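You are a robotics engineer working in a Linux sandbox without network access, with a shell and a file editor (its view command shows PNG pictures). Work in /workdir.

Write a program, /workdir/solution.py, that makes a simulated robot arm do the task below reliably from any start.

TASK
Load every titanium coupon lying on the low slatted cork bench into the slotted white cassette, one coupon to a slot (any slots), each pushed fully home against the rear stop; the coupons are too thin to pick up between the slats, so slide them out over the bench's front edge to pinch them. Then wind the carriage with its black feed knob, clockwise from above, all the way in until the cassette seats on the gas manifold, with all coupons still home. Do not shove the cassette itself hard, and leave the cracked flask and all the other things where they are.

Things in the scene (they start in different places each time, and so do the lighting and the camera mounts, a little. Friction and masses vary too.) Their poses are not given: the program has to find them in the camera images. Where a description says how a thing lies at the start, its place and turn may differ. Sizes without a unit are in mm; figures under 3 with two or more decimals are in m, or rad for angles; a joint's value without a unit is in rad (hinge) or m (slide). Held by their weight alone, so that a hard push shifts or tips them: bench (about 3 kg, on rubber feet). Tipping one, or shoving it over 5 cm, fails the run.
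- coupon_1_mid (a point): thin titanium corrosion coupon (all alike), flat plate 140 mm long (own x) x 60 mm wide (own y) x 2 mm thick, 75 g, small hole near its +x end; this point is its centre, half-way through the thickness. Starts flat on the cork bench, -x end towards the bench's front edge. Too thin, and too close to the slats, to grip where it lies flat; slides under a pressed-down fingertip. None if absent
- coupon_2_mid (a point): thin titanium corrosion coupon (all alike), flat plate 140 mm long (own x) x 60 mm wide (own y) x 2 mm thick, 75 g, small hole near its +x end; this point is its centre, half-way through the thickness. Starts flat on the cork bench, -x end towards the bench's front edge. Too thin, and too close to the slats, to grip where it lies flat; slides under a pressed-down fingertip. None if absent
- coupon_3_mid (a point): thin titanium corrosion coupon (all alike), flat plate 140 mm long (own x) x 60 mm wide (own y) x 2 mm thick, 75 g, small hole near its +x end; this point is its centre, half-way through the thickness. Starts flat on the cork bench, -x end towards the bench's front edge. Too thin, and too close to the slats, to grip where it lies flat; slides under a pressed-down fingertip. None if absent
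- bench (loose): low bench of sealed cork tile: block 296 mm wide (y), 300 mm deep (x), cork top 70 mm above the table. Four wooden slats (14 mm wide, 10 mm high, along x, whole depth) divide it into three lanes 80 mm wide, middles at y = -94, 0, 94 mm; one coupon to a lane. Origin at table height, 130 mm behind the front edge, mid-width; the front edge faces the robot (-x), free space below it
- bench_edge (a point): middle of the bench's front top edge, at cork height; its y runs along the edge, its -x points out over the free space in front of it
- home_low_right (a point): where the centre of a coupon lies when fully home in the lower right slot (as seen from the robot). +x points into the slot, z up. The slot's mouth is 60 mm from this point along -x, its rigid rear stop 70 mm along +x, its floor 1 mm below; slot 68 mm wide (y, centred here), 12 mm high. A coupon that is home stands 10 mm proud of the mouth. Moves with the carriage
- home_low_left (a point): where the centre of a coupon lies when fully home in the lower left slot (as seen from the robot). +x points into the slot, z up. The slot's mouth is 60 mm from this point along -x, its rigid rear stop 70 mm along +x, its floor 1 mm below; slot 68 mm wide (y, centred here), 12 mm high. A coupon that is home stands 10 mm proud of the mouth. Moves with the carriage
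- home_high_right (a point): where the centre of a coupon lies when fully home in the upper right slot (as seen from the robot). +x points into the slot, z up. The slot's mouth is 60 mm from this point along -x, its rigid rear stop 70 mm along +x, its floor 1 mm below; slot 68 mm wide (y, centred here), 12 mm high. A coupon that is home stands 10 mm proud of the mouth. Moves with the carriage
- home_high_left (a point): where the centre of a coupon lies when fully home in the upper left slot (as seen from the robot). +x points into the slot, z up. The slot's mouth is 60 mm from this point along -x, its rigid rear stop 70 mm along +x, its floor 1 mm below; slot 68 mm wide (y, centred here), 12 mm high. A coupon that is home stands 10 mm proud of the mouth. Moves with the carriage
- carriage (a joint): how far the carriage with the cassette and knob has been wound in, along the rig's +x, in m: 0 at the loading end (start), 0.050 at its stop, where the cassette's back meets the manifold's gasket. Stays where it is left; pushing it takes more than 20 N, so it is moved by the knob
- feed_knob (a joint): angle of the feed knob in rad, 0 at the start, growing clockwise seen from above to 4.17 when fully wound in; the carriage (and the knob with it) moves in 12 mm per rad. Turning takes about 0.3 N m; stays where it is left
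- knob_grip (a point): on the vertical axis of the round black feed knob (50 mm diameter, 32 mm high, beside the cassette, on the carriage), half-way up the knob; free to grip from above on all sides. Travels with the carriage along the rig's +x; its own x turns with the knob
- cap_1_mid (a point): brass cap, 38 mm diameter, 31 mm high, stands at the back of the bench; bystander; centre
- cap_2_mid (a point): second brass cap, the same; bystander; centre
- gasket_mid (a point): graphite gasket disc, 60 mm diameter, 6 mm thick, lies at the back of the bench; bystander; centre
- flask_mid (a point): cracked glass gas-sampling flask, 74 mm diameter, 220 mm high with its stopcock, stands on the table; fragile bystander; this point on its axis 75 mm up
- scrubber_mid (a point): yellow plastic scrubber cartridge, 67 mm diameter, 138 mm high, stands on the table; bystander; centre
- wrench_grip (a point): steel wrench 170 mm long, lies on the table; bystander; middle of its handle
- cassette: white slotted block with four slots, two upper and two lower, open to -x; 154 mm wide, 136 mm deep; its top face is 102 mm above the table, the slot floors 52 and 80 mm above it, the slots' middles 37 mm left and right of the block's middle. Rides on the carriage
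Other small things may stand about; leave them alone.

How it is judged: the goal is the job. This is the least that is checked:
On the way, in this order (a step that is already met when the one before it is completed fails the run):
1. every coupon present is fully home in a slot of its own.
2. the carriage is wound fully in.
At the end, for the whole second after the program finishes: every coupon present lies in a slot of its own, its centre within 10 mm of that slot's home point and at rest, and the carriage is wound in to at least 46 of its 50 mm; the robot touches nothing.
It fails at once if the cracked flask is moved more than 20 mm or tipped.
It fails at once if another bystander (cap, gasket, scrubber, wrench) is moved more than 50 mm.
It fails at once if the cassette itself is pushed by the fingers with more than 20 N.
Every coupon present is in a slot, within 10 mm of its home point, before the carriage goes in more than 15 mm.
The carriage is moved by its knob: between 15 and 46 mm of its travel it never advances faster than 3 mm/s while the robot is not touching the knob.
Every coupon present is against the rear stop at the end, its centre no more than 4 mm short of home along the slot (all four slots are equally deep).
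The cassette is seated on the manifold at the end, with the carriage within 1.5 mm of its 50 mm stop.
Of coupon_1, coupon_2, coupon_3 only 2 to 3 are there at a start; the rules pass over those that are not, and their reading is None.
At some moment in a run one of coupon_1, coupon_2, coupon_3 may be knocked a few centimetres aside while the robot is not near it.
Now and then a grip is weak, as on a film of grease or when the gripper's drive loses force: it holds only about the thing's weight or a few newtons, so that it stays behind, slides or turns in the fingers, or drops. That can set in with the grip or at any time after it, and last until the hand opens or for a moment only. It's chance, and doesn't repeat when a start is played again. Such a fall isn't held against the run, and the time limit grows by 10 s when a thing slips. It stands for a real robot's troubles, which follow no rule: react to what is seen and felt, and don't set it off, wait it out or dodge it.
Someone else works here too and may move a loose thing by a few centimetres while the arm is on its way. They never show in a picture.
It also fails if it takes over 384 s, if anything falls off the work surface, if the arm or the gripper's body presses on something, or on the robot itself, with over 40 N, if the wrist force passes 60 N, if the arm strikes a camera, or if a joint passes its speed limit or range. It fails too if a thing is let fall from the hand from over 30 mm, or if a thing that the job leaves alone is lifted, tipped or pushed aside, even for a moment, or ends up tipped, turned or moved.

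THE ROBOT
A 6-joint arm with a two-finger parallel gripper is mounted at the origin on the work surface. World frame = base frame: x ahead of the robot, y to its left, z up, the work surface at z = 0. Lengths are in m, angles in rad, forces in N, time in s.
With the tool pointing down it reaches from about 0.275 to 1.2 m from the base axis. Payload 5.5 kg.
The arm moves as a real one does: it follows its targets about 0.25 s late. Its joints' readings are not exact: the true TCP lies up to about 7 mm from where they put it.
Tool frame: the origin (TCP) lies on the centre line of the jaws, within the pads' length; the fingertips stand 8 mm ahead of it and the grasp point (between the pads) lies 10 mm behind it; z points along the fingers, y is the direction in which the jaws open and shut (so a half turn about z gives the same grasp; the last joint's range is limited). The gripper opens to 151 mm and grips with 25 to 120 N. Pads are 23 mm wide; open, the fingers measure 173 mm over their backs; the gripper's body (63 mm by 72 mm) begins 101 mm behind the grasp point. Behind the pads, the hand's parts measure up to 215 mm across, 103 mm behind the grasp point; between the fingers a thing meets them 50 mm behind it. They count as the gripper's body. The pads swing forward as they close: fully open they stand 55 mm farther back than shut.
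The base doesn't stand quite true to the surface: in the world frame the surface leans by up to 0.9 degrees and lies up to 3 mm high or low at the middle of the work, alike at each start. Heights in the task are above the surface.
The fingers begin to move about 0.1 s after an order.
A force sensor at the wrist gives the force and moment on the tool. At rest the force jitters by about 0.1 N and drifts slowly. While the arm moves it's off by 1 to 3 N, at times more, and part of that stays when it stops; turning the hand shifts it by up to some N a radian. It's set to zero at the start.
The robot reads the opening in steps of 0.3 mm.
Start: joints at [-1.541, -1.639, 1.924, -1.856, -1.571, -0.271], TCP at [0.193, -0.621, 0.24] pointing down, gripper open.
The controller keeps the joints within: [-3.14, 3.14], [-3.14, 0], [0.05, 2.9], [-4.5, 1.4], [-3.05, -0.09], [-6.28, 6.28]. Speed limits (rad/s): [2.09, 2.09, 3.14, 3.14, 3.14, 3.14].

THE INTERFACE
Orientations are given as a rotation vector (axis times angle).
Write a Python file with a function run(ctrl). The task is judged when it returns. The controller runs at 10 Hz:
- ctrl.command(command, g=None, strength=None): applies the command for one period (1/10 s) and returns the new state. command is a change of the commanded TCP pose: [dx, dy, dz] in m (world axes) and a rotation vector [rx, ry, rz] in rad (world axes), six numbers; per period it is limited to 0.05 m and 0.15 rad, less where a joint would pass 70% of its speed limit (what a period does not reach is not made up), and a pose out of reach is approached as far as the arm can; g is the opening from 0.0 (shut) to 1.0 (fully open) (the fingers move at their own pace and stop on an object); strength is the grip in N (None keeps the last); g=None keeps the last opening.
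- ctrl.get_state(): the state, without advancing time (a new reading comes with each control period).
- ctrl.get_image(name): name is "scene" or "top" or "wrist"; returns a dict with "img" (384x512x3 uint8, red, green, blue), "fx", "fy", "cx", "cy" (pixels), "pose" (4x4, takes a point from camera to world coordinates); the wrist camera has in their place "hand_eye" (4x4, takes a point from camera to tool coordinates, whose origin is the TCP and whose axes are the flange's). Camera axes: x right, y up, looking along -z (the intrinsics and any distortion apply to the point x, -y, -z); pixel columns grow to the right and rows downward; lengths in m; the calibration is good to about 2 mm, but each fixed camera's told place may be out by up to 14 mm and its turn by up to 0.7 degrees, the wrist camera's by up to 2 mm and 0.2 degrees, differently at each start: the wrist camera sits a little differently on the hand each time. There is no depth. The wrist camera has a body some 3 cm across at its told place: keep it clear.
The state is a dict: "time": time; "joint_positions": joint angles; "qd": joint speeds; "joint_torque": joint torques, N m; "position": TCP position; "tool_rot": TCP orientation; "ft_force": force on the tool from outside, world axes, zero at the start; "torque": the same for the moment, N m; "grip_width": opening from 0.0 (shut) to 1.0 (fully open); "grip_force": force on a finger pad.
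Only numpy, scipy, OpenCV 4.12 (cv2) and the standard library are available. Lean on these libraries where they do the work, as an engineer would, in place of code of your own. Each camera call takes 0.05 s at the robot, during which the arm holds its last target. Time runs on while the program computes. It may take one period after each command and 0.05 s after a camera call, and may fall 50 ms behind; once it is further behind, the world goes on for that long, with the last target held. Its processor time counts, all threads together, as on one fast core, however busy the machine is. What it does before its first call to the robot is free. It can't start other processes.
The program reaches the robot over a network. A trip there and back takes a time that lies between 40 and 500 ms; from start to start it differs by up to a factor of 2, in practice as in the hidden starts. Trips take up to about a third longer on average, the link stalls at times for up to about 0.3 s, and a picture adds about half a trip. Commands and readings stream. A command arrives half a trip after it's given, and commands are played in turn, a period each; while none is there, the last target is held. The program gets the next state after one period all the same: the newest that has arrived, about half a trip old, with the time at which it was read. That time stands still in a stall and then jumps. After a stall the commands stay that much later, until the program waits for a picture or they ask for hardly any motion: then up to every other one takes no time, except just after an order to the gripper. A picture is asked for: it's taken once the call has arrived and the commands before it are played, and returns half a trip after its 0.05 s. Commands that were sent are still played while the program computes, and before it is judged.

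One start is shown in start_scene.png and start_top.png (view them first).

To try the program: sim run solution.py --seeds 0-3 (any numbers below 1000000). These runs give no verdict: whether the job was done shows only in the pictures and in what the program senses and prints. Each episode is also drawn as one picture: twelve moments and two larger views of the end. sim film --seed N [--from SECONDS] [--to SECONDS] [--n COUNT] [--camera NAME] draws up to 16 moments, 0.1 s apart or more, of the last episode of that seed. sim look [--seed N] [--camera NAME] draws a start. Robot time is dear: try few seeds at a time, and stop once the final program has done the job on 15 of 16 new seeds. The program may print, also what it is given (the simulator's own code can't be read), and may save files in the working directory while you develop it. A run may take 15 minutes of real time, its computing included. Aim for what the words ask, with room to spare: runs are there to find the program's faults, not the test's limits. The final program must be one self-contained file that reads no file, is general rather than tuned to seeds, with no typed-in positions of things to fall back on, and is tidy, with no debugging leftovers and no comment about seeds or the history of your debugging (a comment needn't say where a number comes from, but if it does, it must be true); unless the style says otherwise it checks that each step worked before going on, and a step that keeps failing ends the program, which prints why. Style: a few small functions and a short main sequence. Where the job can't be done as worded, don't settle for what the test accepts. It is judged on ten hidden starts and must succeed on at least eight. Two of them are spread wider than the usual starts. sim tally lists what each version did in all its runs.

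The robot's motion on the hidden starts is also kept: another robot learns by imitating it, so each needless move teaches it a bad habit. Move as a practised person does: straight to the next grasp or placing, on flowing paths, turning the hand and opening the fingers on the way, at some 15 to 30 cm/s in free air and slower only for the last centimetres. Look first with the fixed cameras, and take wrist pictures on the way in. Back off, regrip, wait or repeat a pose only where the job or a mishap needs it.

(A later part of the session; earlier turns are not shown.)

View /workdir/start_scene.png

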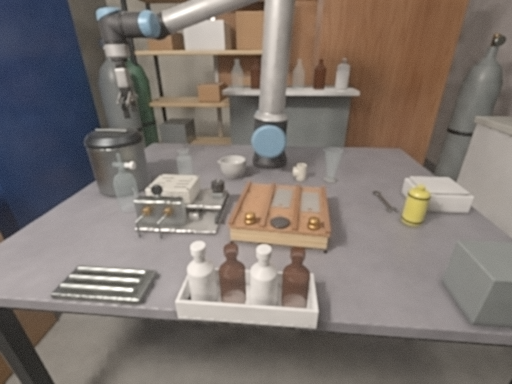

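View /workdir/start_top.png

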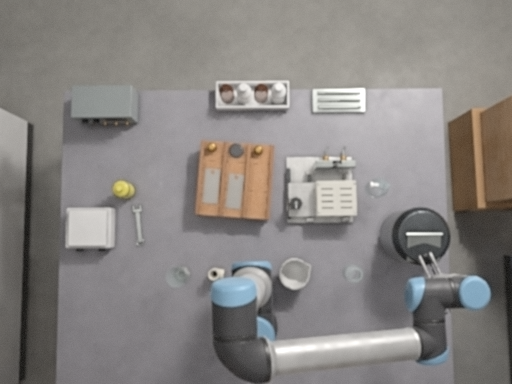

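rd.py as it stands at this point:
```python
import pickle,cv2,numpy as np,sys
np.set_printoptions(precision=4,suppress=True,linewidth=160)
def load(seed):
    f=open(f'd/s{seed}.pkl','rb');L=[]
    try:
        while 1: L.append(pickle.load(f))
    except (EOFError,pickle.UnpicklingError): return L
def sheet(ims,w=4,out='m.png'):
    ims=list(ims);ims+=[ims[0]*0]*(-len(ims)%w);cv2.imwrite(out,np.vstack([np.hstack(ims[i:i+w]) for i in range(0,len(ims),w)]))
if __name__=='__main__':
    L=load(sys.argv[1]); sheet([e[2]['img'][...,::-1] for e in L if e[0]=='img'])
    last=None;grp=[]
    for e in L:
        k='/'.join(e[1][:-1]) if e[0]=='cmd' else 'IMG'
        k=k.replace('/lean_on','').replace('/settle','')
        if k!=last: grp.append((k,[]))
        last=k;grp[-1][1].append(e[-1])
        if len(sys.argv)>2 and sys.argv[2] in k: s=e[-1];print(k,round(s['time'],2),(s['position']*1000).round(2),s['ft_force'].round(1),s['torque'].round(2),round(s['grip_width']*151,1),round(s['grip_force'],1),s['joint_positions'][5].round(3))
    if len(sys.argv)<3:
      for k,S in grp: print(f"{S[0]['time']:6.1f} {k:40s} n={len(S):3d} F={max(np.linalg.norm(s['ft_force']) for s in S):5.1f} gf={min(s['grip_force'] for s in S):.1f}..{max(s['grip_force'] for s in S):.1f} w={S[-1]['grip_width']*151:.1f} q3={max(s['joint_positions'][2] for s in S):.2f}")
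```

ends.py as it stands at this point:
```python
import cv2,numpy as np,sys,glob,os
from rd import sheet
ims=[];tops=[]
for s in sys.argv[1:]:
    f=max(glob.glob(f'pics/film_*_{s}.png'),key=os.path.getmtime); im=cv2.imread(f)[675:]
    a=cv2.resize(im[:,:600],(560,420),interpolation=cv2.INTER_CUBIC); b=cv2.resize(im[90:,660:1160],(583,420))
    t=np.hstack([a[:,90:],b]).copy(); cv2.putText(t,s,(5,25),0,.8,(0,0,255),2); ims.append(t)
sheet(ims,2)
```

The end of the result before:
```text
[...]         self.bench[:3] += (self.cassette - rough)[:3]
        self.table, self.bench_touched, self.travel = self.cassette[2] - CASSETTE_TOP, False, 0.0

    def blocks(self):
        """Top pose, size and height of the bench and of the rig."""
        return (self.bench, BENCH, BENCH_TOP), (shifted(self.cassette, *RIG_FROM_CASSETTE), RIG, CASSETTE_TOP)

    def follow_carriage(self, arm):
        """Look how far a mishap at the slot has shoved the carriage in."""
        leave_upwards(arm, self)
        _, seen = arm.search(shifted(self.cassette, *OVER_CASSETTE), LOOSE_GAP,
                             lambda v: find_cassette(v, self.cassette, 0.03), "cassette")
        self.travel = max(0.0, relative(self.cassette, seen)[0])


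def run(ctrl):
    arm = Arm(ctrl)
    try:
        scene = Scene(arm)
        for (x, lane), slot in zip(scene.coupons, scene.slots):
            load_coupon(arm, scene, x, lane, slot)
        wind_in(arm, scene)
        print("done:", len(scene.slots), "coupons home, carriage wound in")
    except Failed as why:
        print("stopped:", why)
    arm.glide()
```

```bash
cd /workdir && sim run solution.py --seeds 111-116 | grep -v drawn | tee v3.txt; python3 ends.py 111 112 113 114 115 116
```

View /workdir/m.png

```text
seed 111: ran (97.13 s, 0.53 s of it while the program computed)
  peaks (forces smoothed over 0.04 s; joint_speed as a share of its limit): {'wrist_N': 14.79, 'joint_speed': 0.32}; upsets: ['coupon_1 knocked at 28.4 s']
  printed:
    a coupon does not look home
    a coupon does not look home
    done: 3 coupons home, carriage wound in
seed 112: ran (62.79 s, 0.51 s of it while the program computed)
  peaks (forces smoothed over 0.04 s; joint_speed as a share of its limit): {'wrist_N': 22.05, 'joint_speed': 0.39}; upsets: ['coupon_1 knocked at 59.4 s']
  printed:
    done: 2 coupons home, carriage wound in
seed 113: ran (60.75 s, 0.51 s of it while the program computed)
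  peaks (forces smoothed over 0.04 s; joint_speed as a share of its limit): {'wrist_N': 14.82, 'joint_speed': 0.39}
  printed:
    done: 2 coupons home, carriage wound in
seed 114: ran (89.58 s, 0.6 s of it while the program computed)
  peaks (forces smoothed over 0.04 s; joint_speed as a share of its limit): {'wrist_N': 18.0, 'joint_speed': 0.4}; upsets: ['coupon_1 knocked at 11.0 s']
  printed:
    done: 3 coupons home, carriage wound in
seed 115: ran (75.0 s, 0.47 s of it while the program computed)
  peaks (forces smoothed over 0.04 s; joint_speed as a share of its limit): {'wrist_N': 16.53, 'joint_speed': 0.4}; upsets: ['coupon_2 knocked at 63.0 s']
  printed:
    a coupon does not look home
    done: 2 coupons home, carriage wound in
seed 116: ran (97.23 s, 0.54 s of it while the program computed)
  peaks (forces smoothed over 0.04 s; joint_speed as a share of its limit): {'wrist_N': 16.54, 'joint_speed': 0.36}; upsets: ['coupon_2 knocked at 59.5 s']
  printed:
    the pinch did not hold
    done: 3 coupons home, carriage wound in
6 run
```

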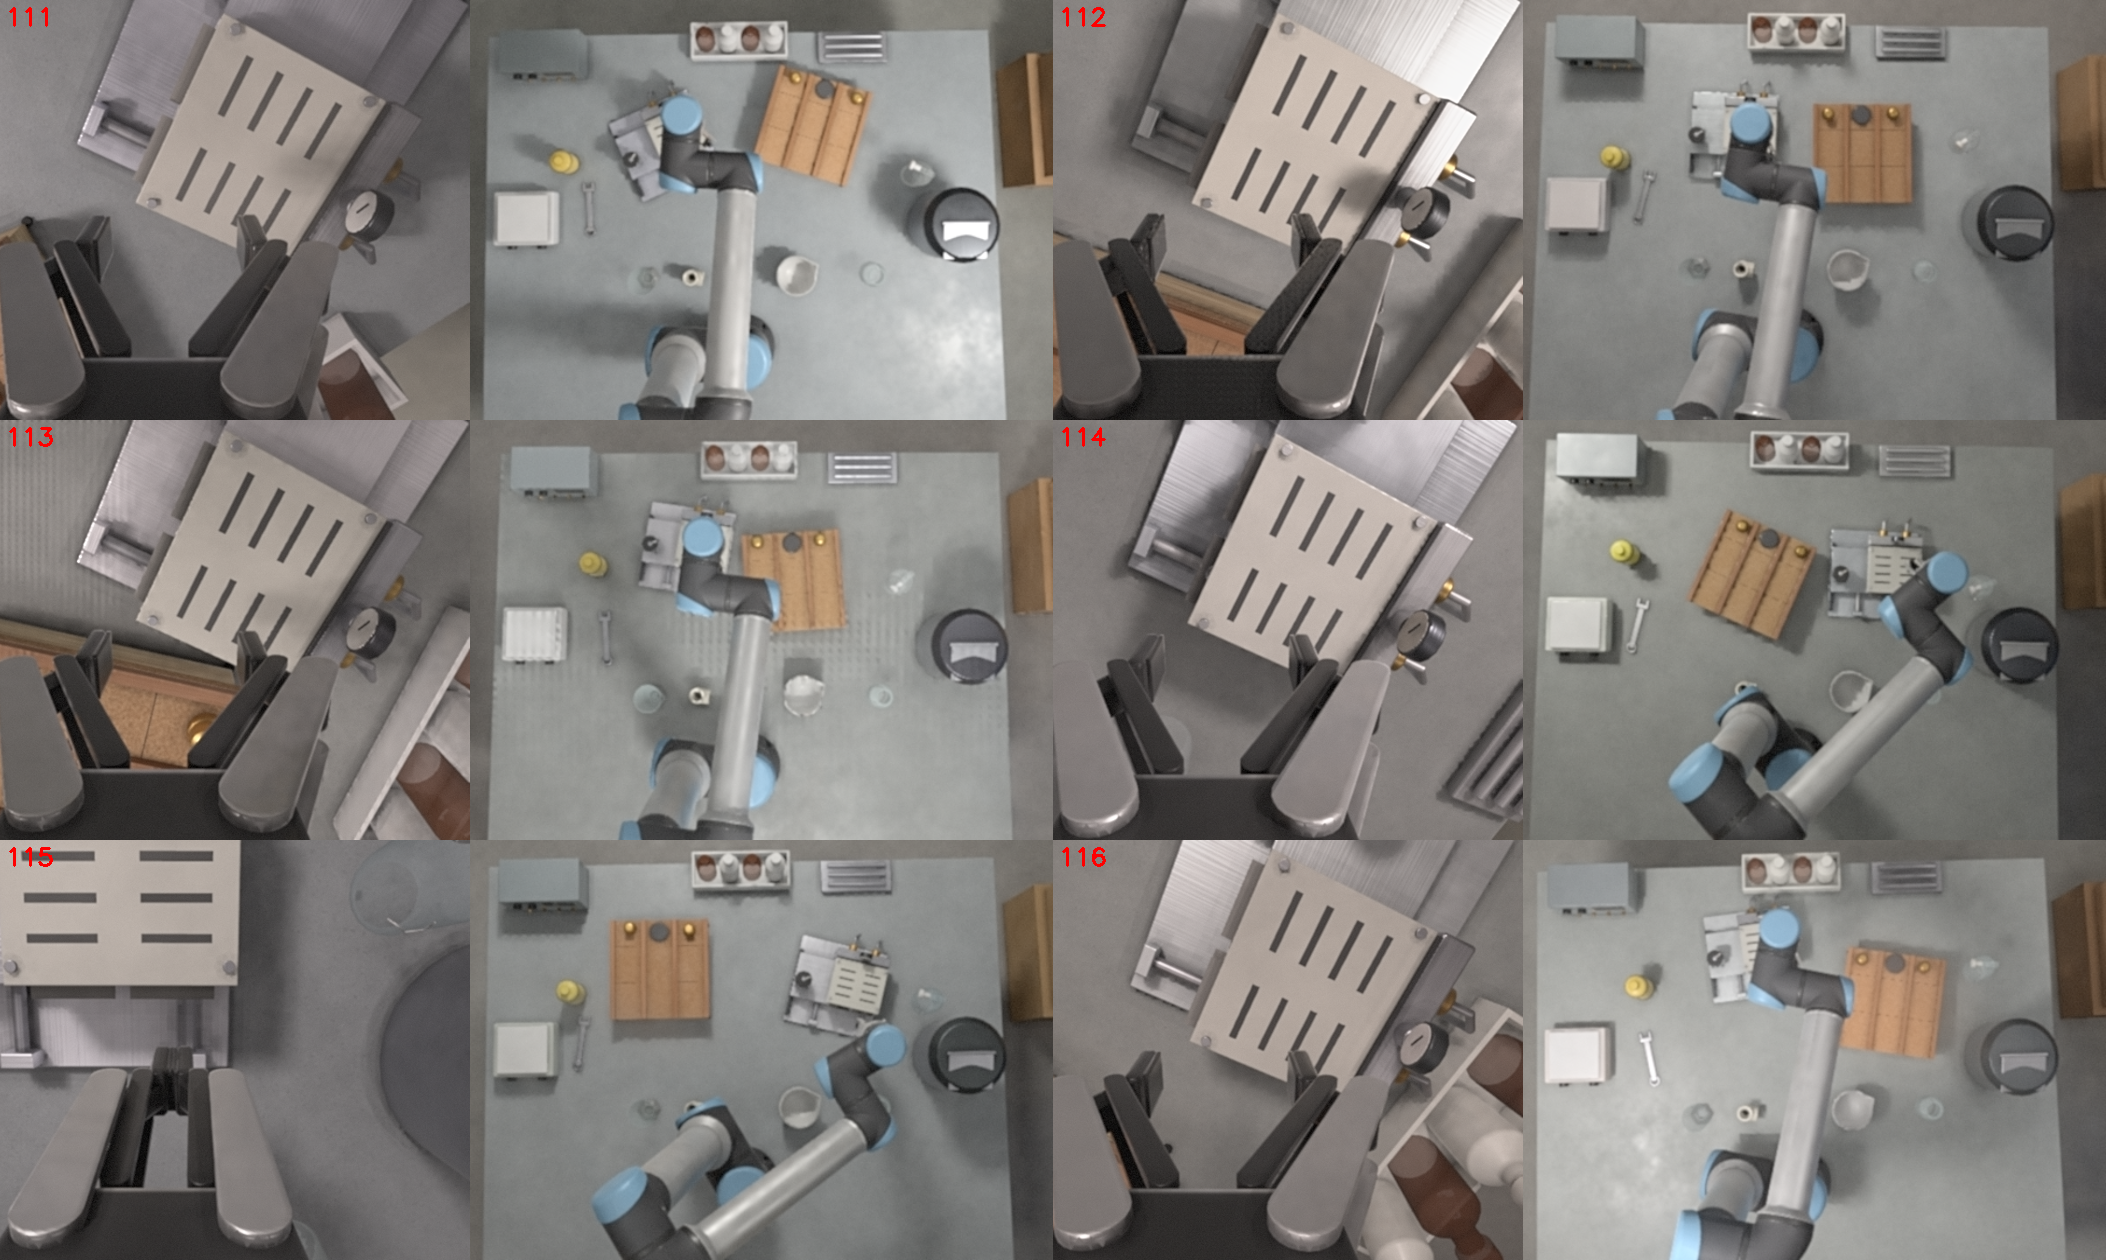

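```bash
cd /workdir && sim run solution.py --seeds 117-121 | grep -v drawn | tee v4.txt; sim tally | tail -1; python3 - <<'E'
import cv2,numpy as np,glob,os
from rd import sheet
ims=[]
for s in range(106,122):
    im=cv2.imread(max(glob.glob(f'pics/film_*_{s}.png'),key=os.path.getmtime))[675:935,110:400]
    t=cv2.resize((255*(im/255.)**.7).astype(np.uint8),None,fx=1.7,fy=1.7,interpolation=cv2.INTER_CUBIC); cv2.putText(t,str(s),(5,40),0,.8,(0,0,255),2); ims.append(t)
sheet(ims,4,'z.png')
E
python3 ends.py 117 118 119 120 121
```

View /workdir/m.png

View /workdir/z.png

```text
seed 117: ran (70.86 s, 0.58 s of it while the program computed)
  peaks (forces smoothed over 0.04 s; joint_speed as a share of its limit): {'wrist_N': 15.2, 'joint_speed': 0.34}; upsets: ['coupon_1 knocked at 67.5 s']
  printed:
    the pinch did not hold
    done: 2 coupons home, carriage wound in
seed 118: ran (88.36 s, 0.82 s of it while the program computed)
  peaks (forces smoothed over 0.04 s; joint_speed as a share of its limit): {'wrist_N': 15.62, 'joint_speed': 0.35}; upsets: ['coupon_2 knocked at 25.1 s']
  printed:
    done: 3 coupons home, carriage wound in
seed 119: ran (77.64 s, 0.64 s of it while the program computed)
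  peaks (forces smoothed over 0.04 s; joint_speed as a share of its limit): {'wrist_N': 14.07, 'joint_speed': 0.32}
  printed:
    the pinch did not hold
    done: 2 coupons home, carriage wound in
seed 120: ran (61.84 s, 0.55 s of it while the program computed)
  peaks (forces smoothed over 0.04 s; joint_speed as a share of its limit): {'wrist_N': 12.94, 'joint_speed': 0.32}
  printed:
    done: 2 coupons home, carriage wound in
seed 121: ran (94.97 s, 0.52 s of it while the program computed)
  peaks (forces smoothed over 0.04 s; joint_speed as a share of its limit): {'wrist_N': 17.55, 'joint_speed': 0.37}; upsets: ['coupon_1 knocked at 62.5 s']
  printed:
    the coupon slipped
    a coupon does not look home
    done: 2 coupons home, carriage wound in
5 run
version 17, solution.py as it stands: 17 runs, on seeds 101,106-121; peak wrist force 23 N, highest fall 4 mm, largest shift of a thing to be left alone 0 mm
```

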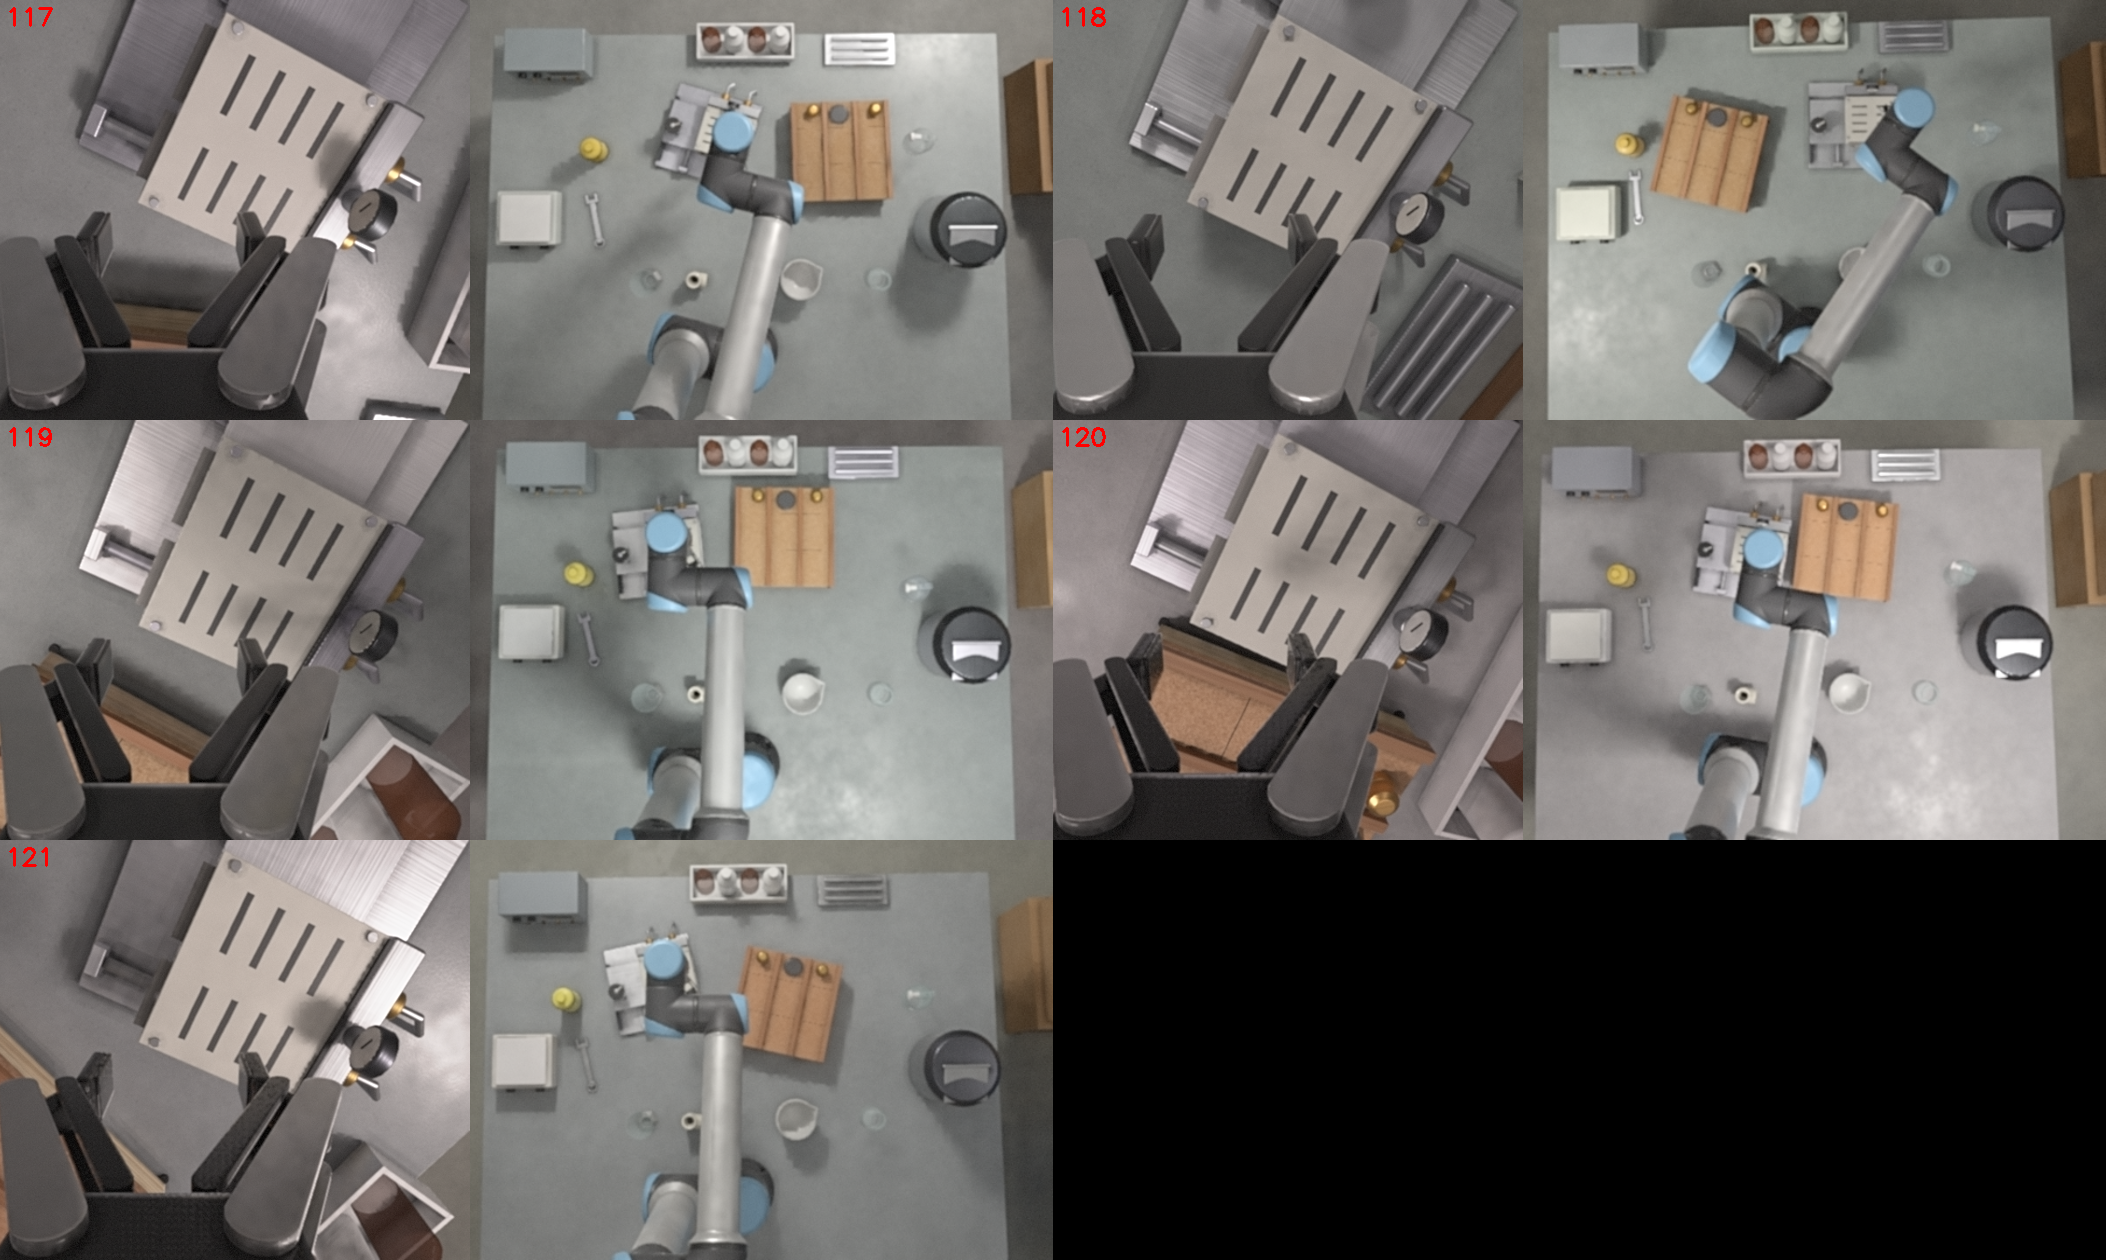

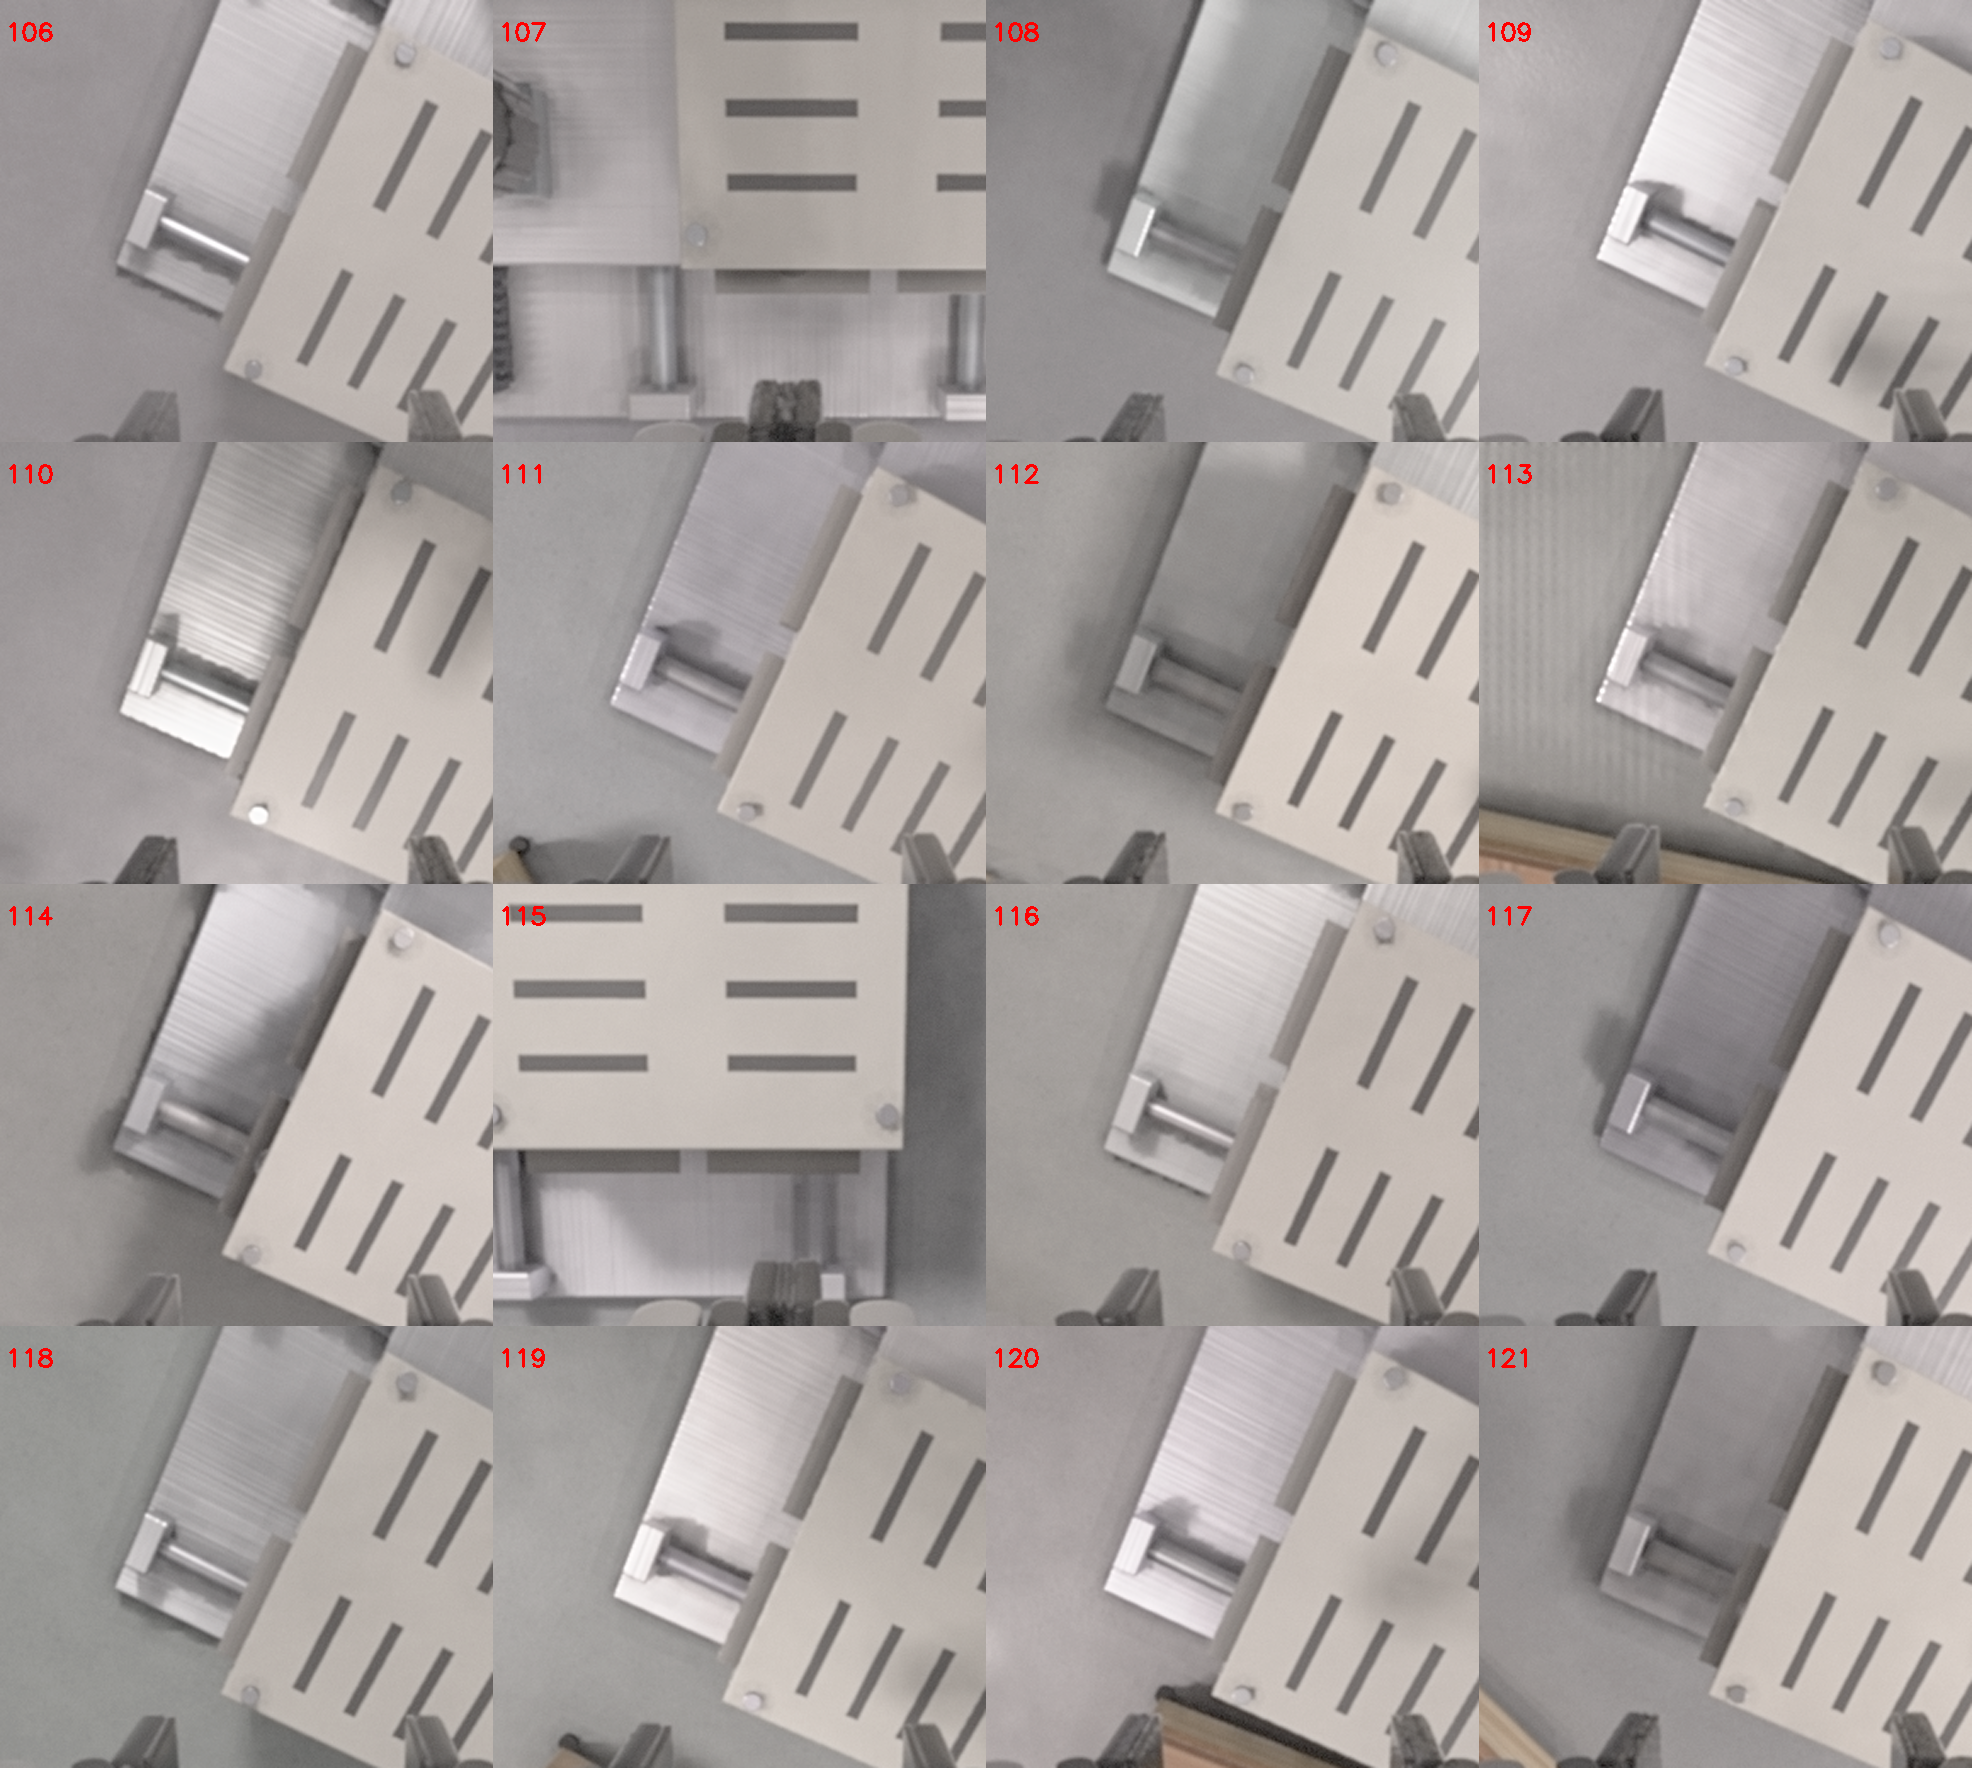

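```bash
cd /workdir && for a in "107 100 108" "111 66 74" "115 62 70" "121 70 78"; do set -- $a; sim film --seed $1 --from $2 --to $3 --n 8 --camera wrist; done >/dev/null; python3 -c "
import cv2,numpy as np,glob,os
cv2.imwrite('m.png',np.vstack([cv2.imread(max(glob.glob(f'pics/part*_{s}.png'),key=os.path.getmtime)) for s in (107,111,115,121)]))"; cat v2.txt v3.txt v4.txt | grep -c knocked; grep -nE "print|seed|open\(" solution.py; wc -l solution.py
```

View /workdir/m.png

```text
12
490:    print("the pinch did not hold")
674:        print("the coupon slipped")
718:            print("a coupon does not look home")
782:        print("done:", len(scene.slots), "coupons home, carriage wound in")
784:        print("stopped:", why)
785 solution.py
```

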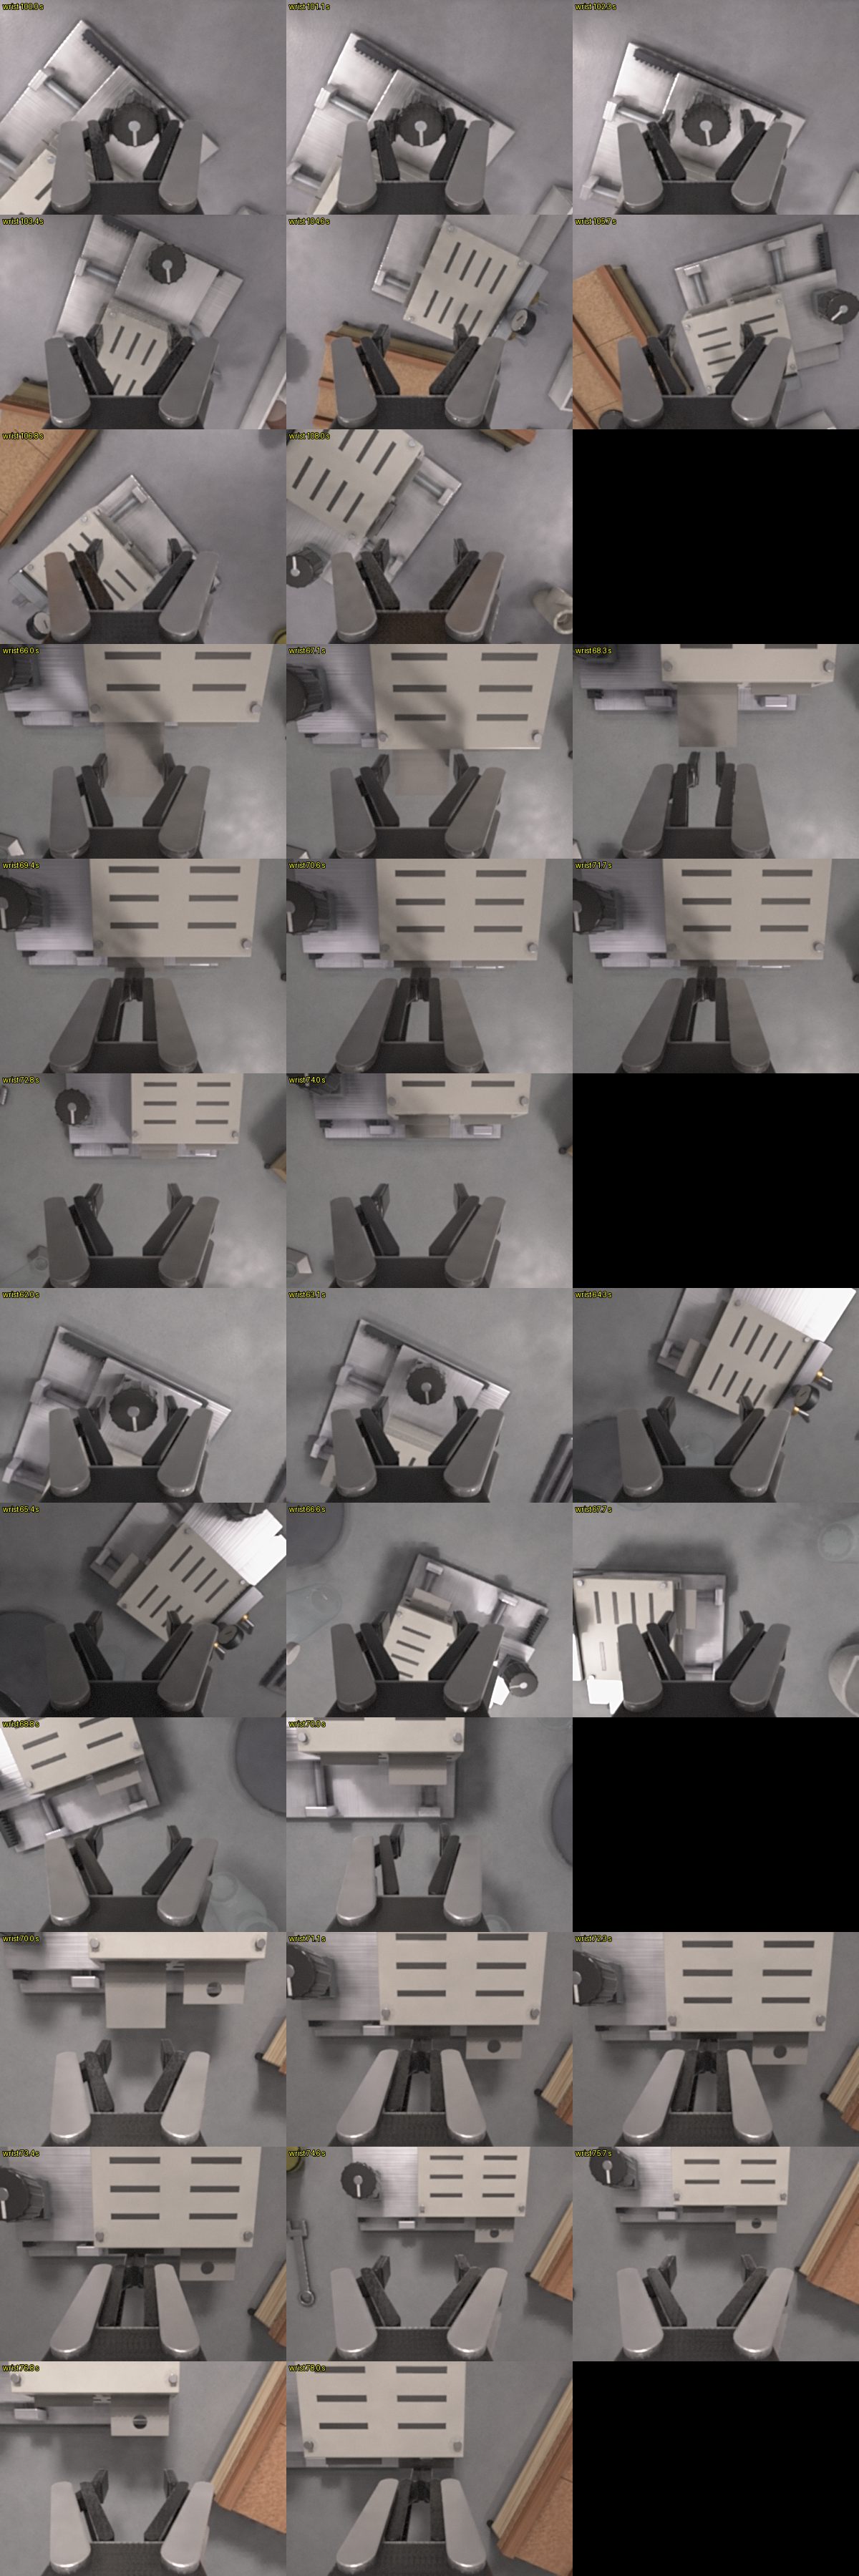

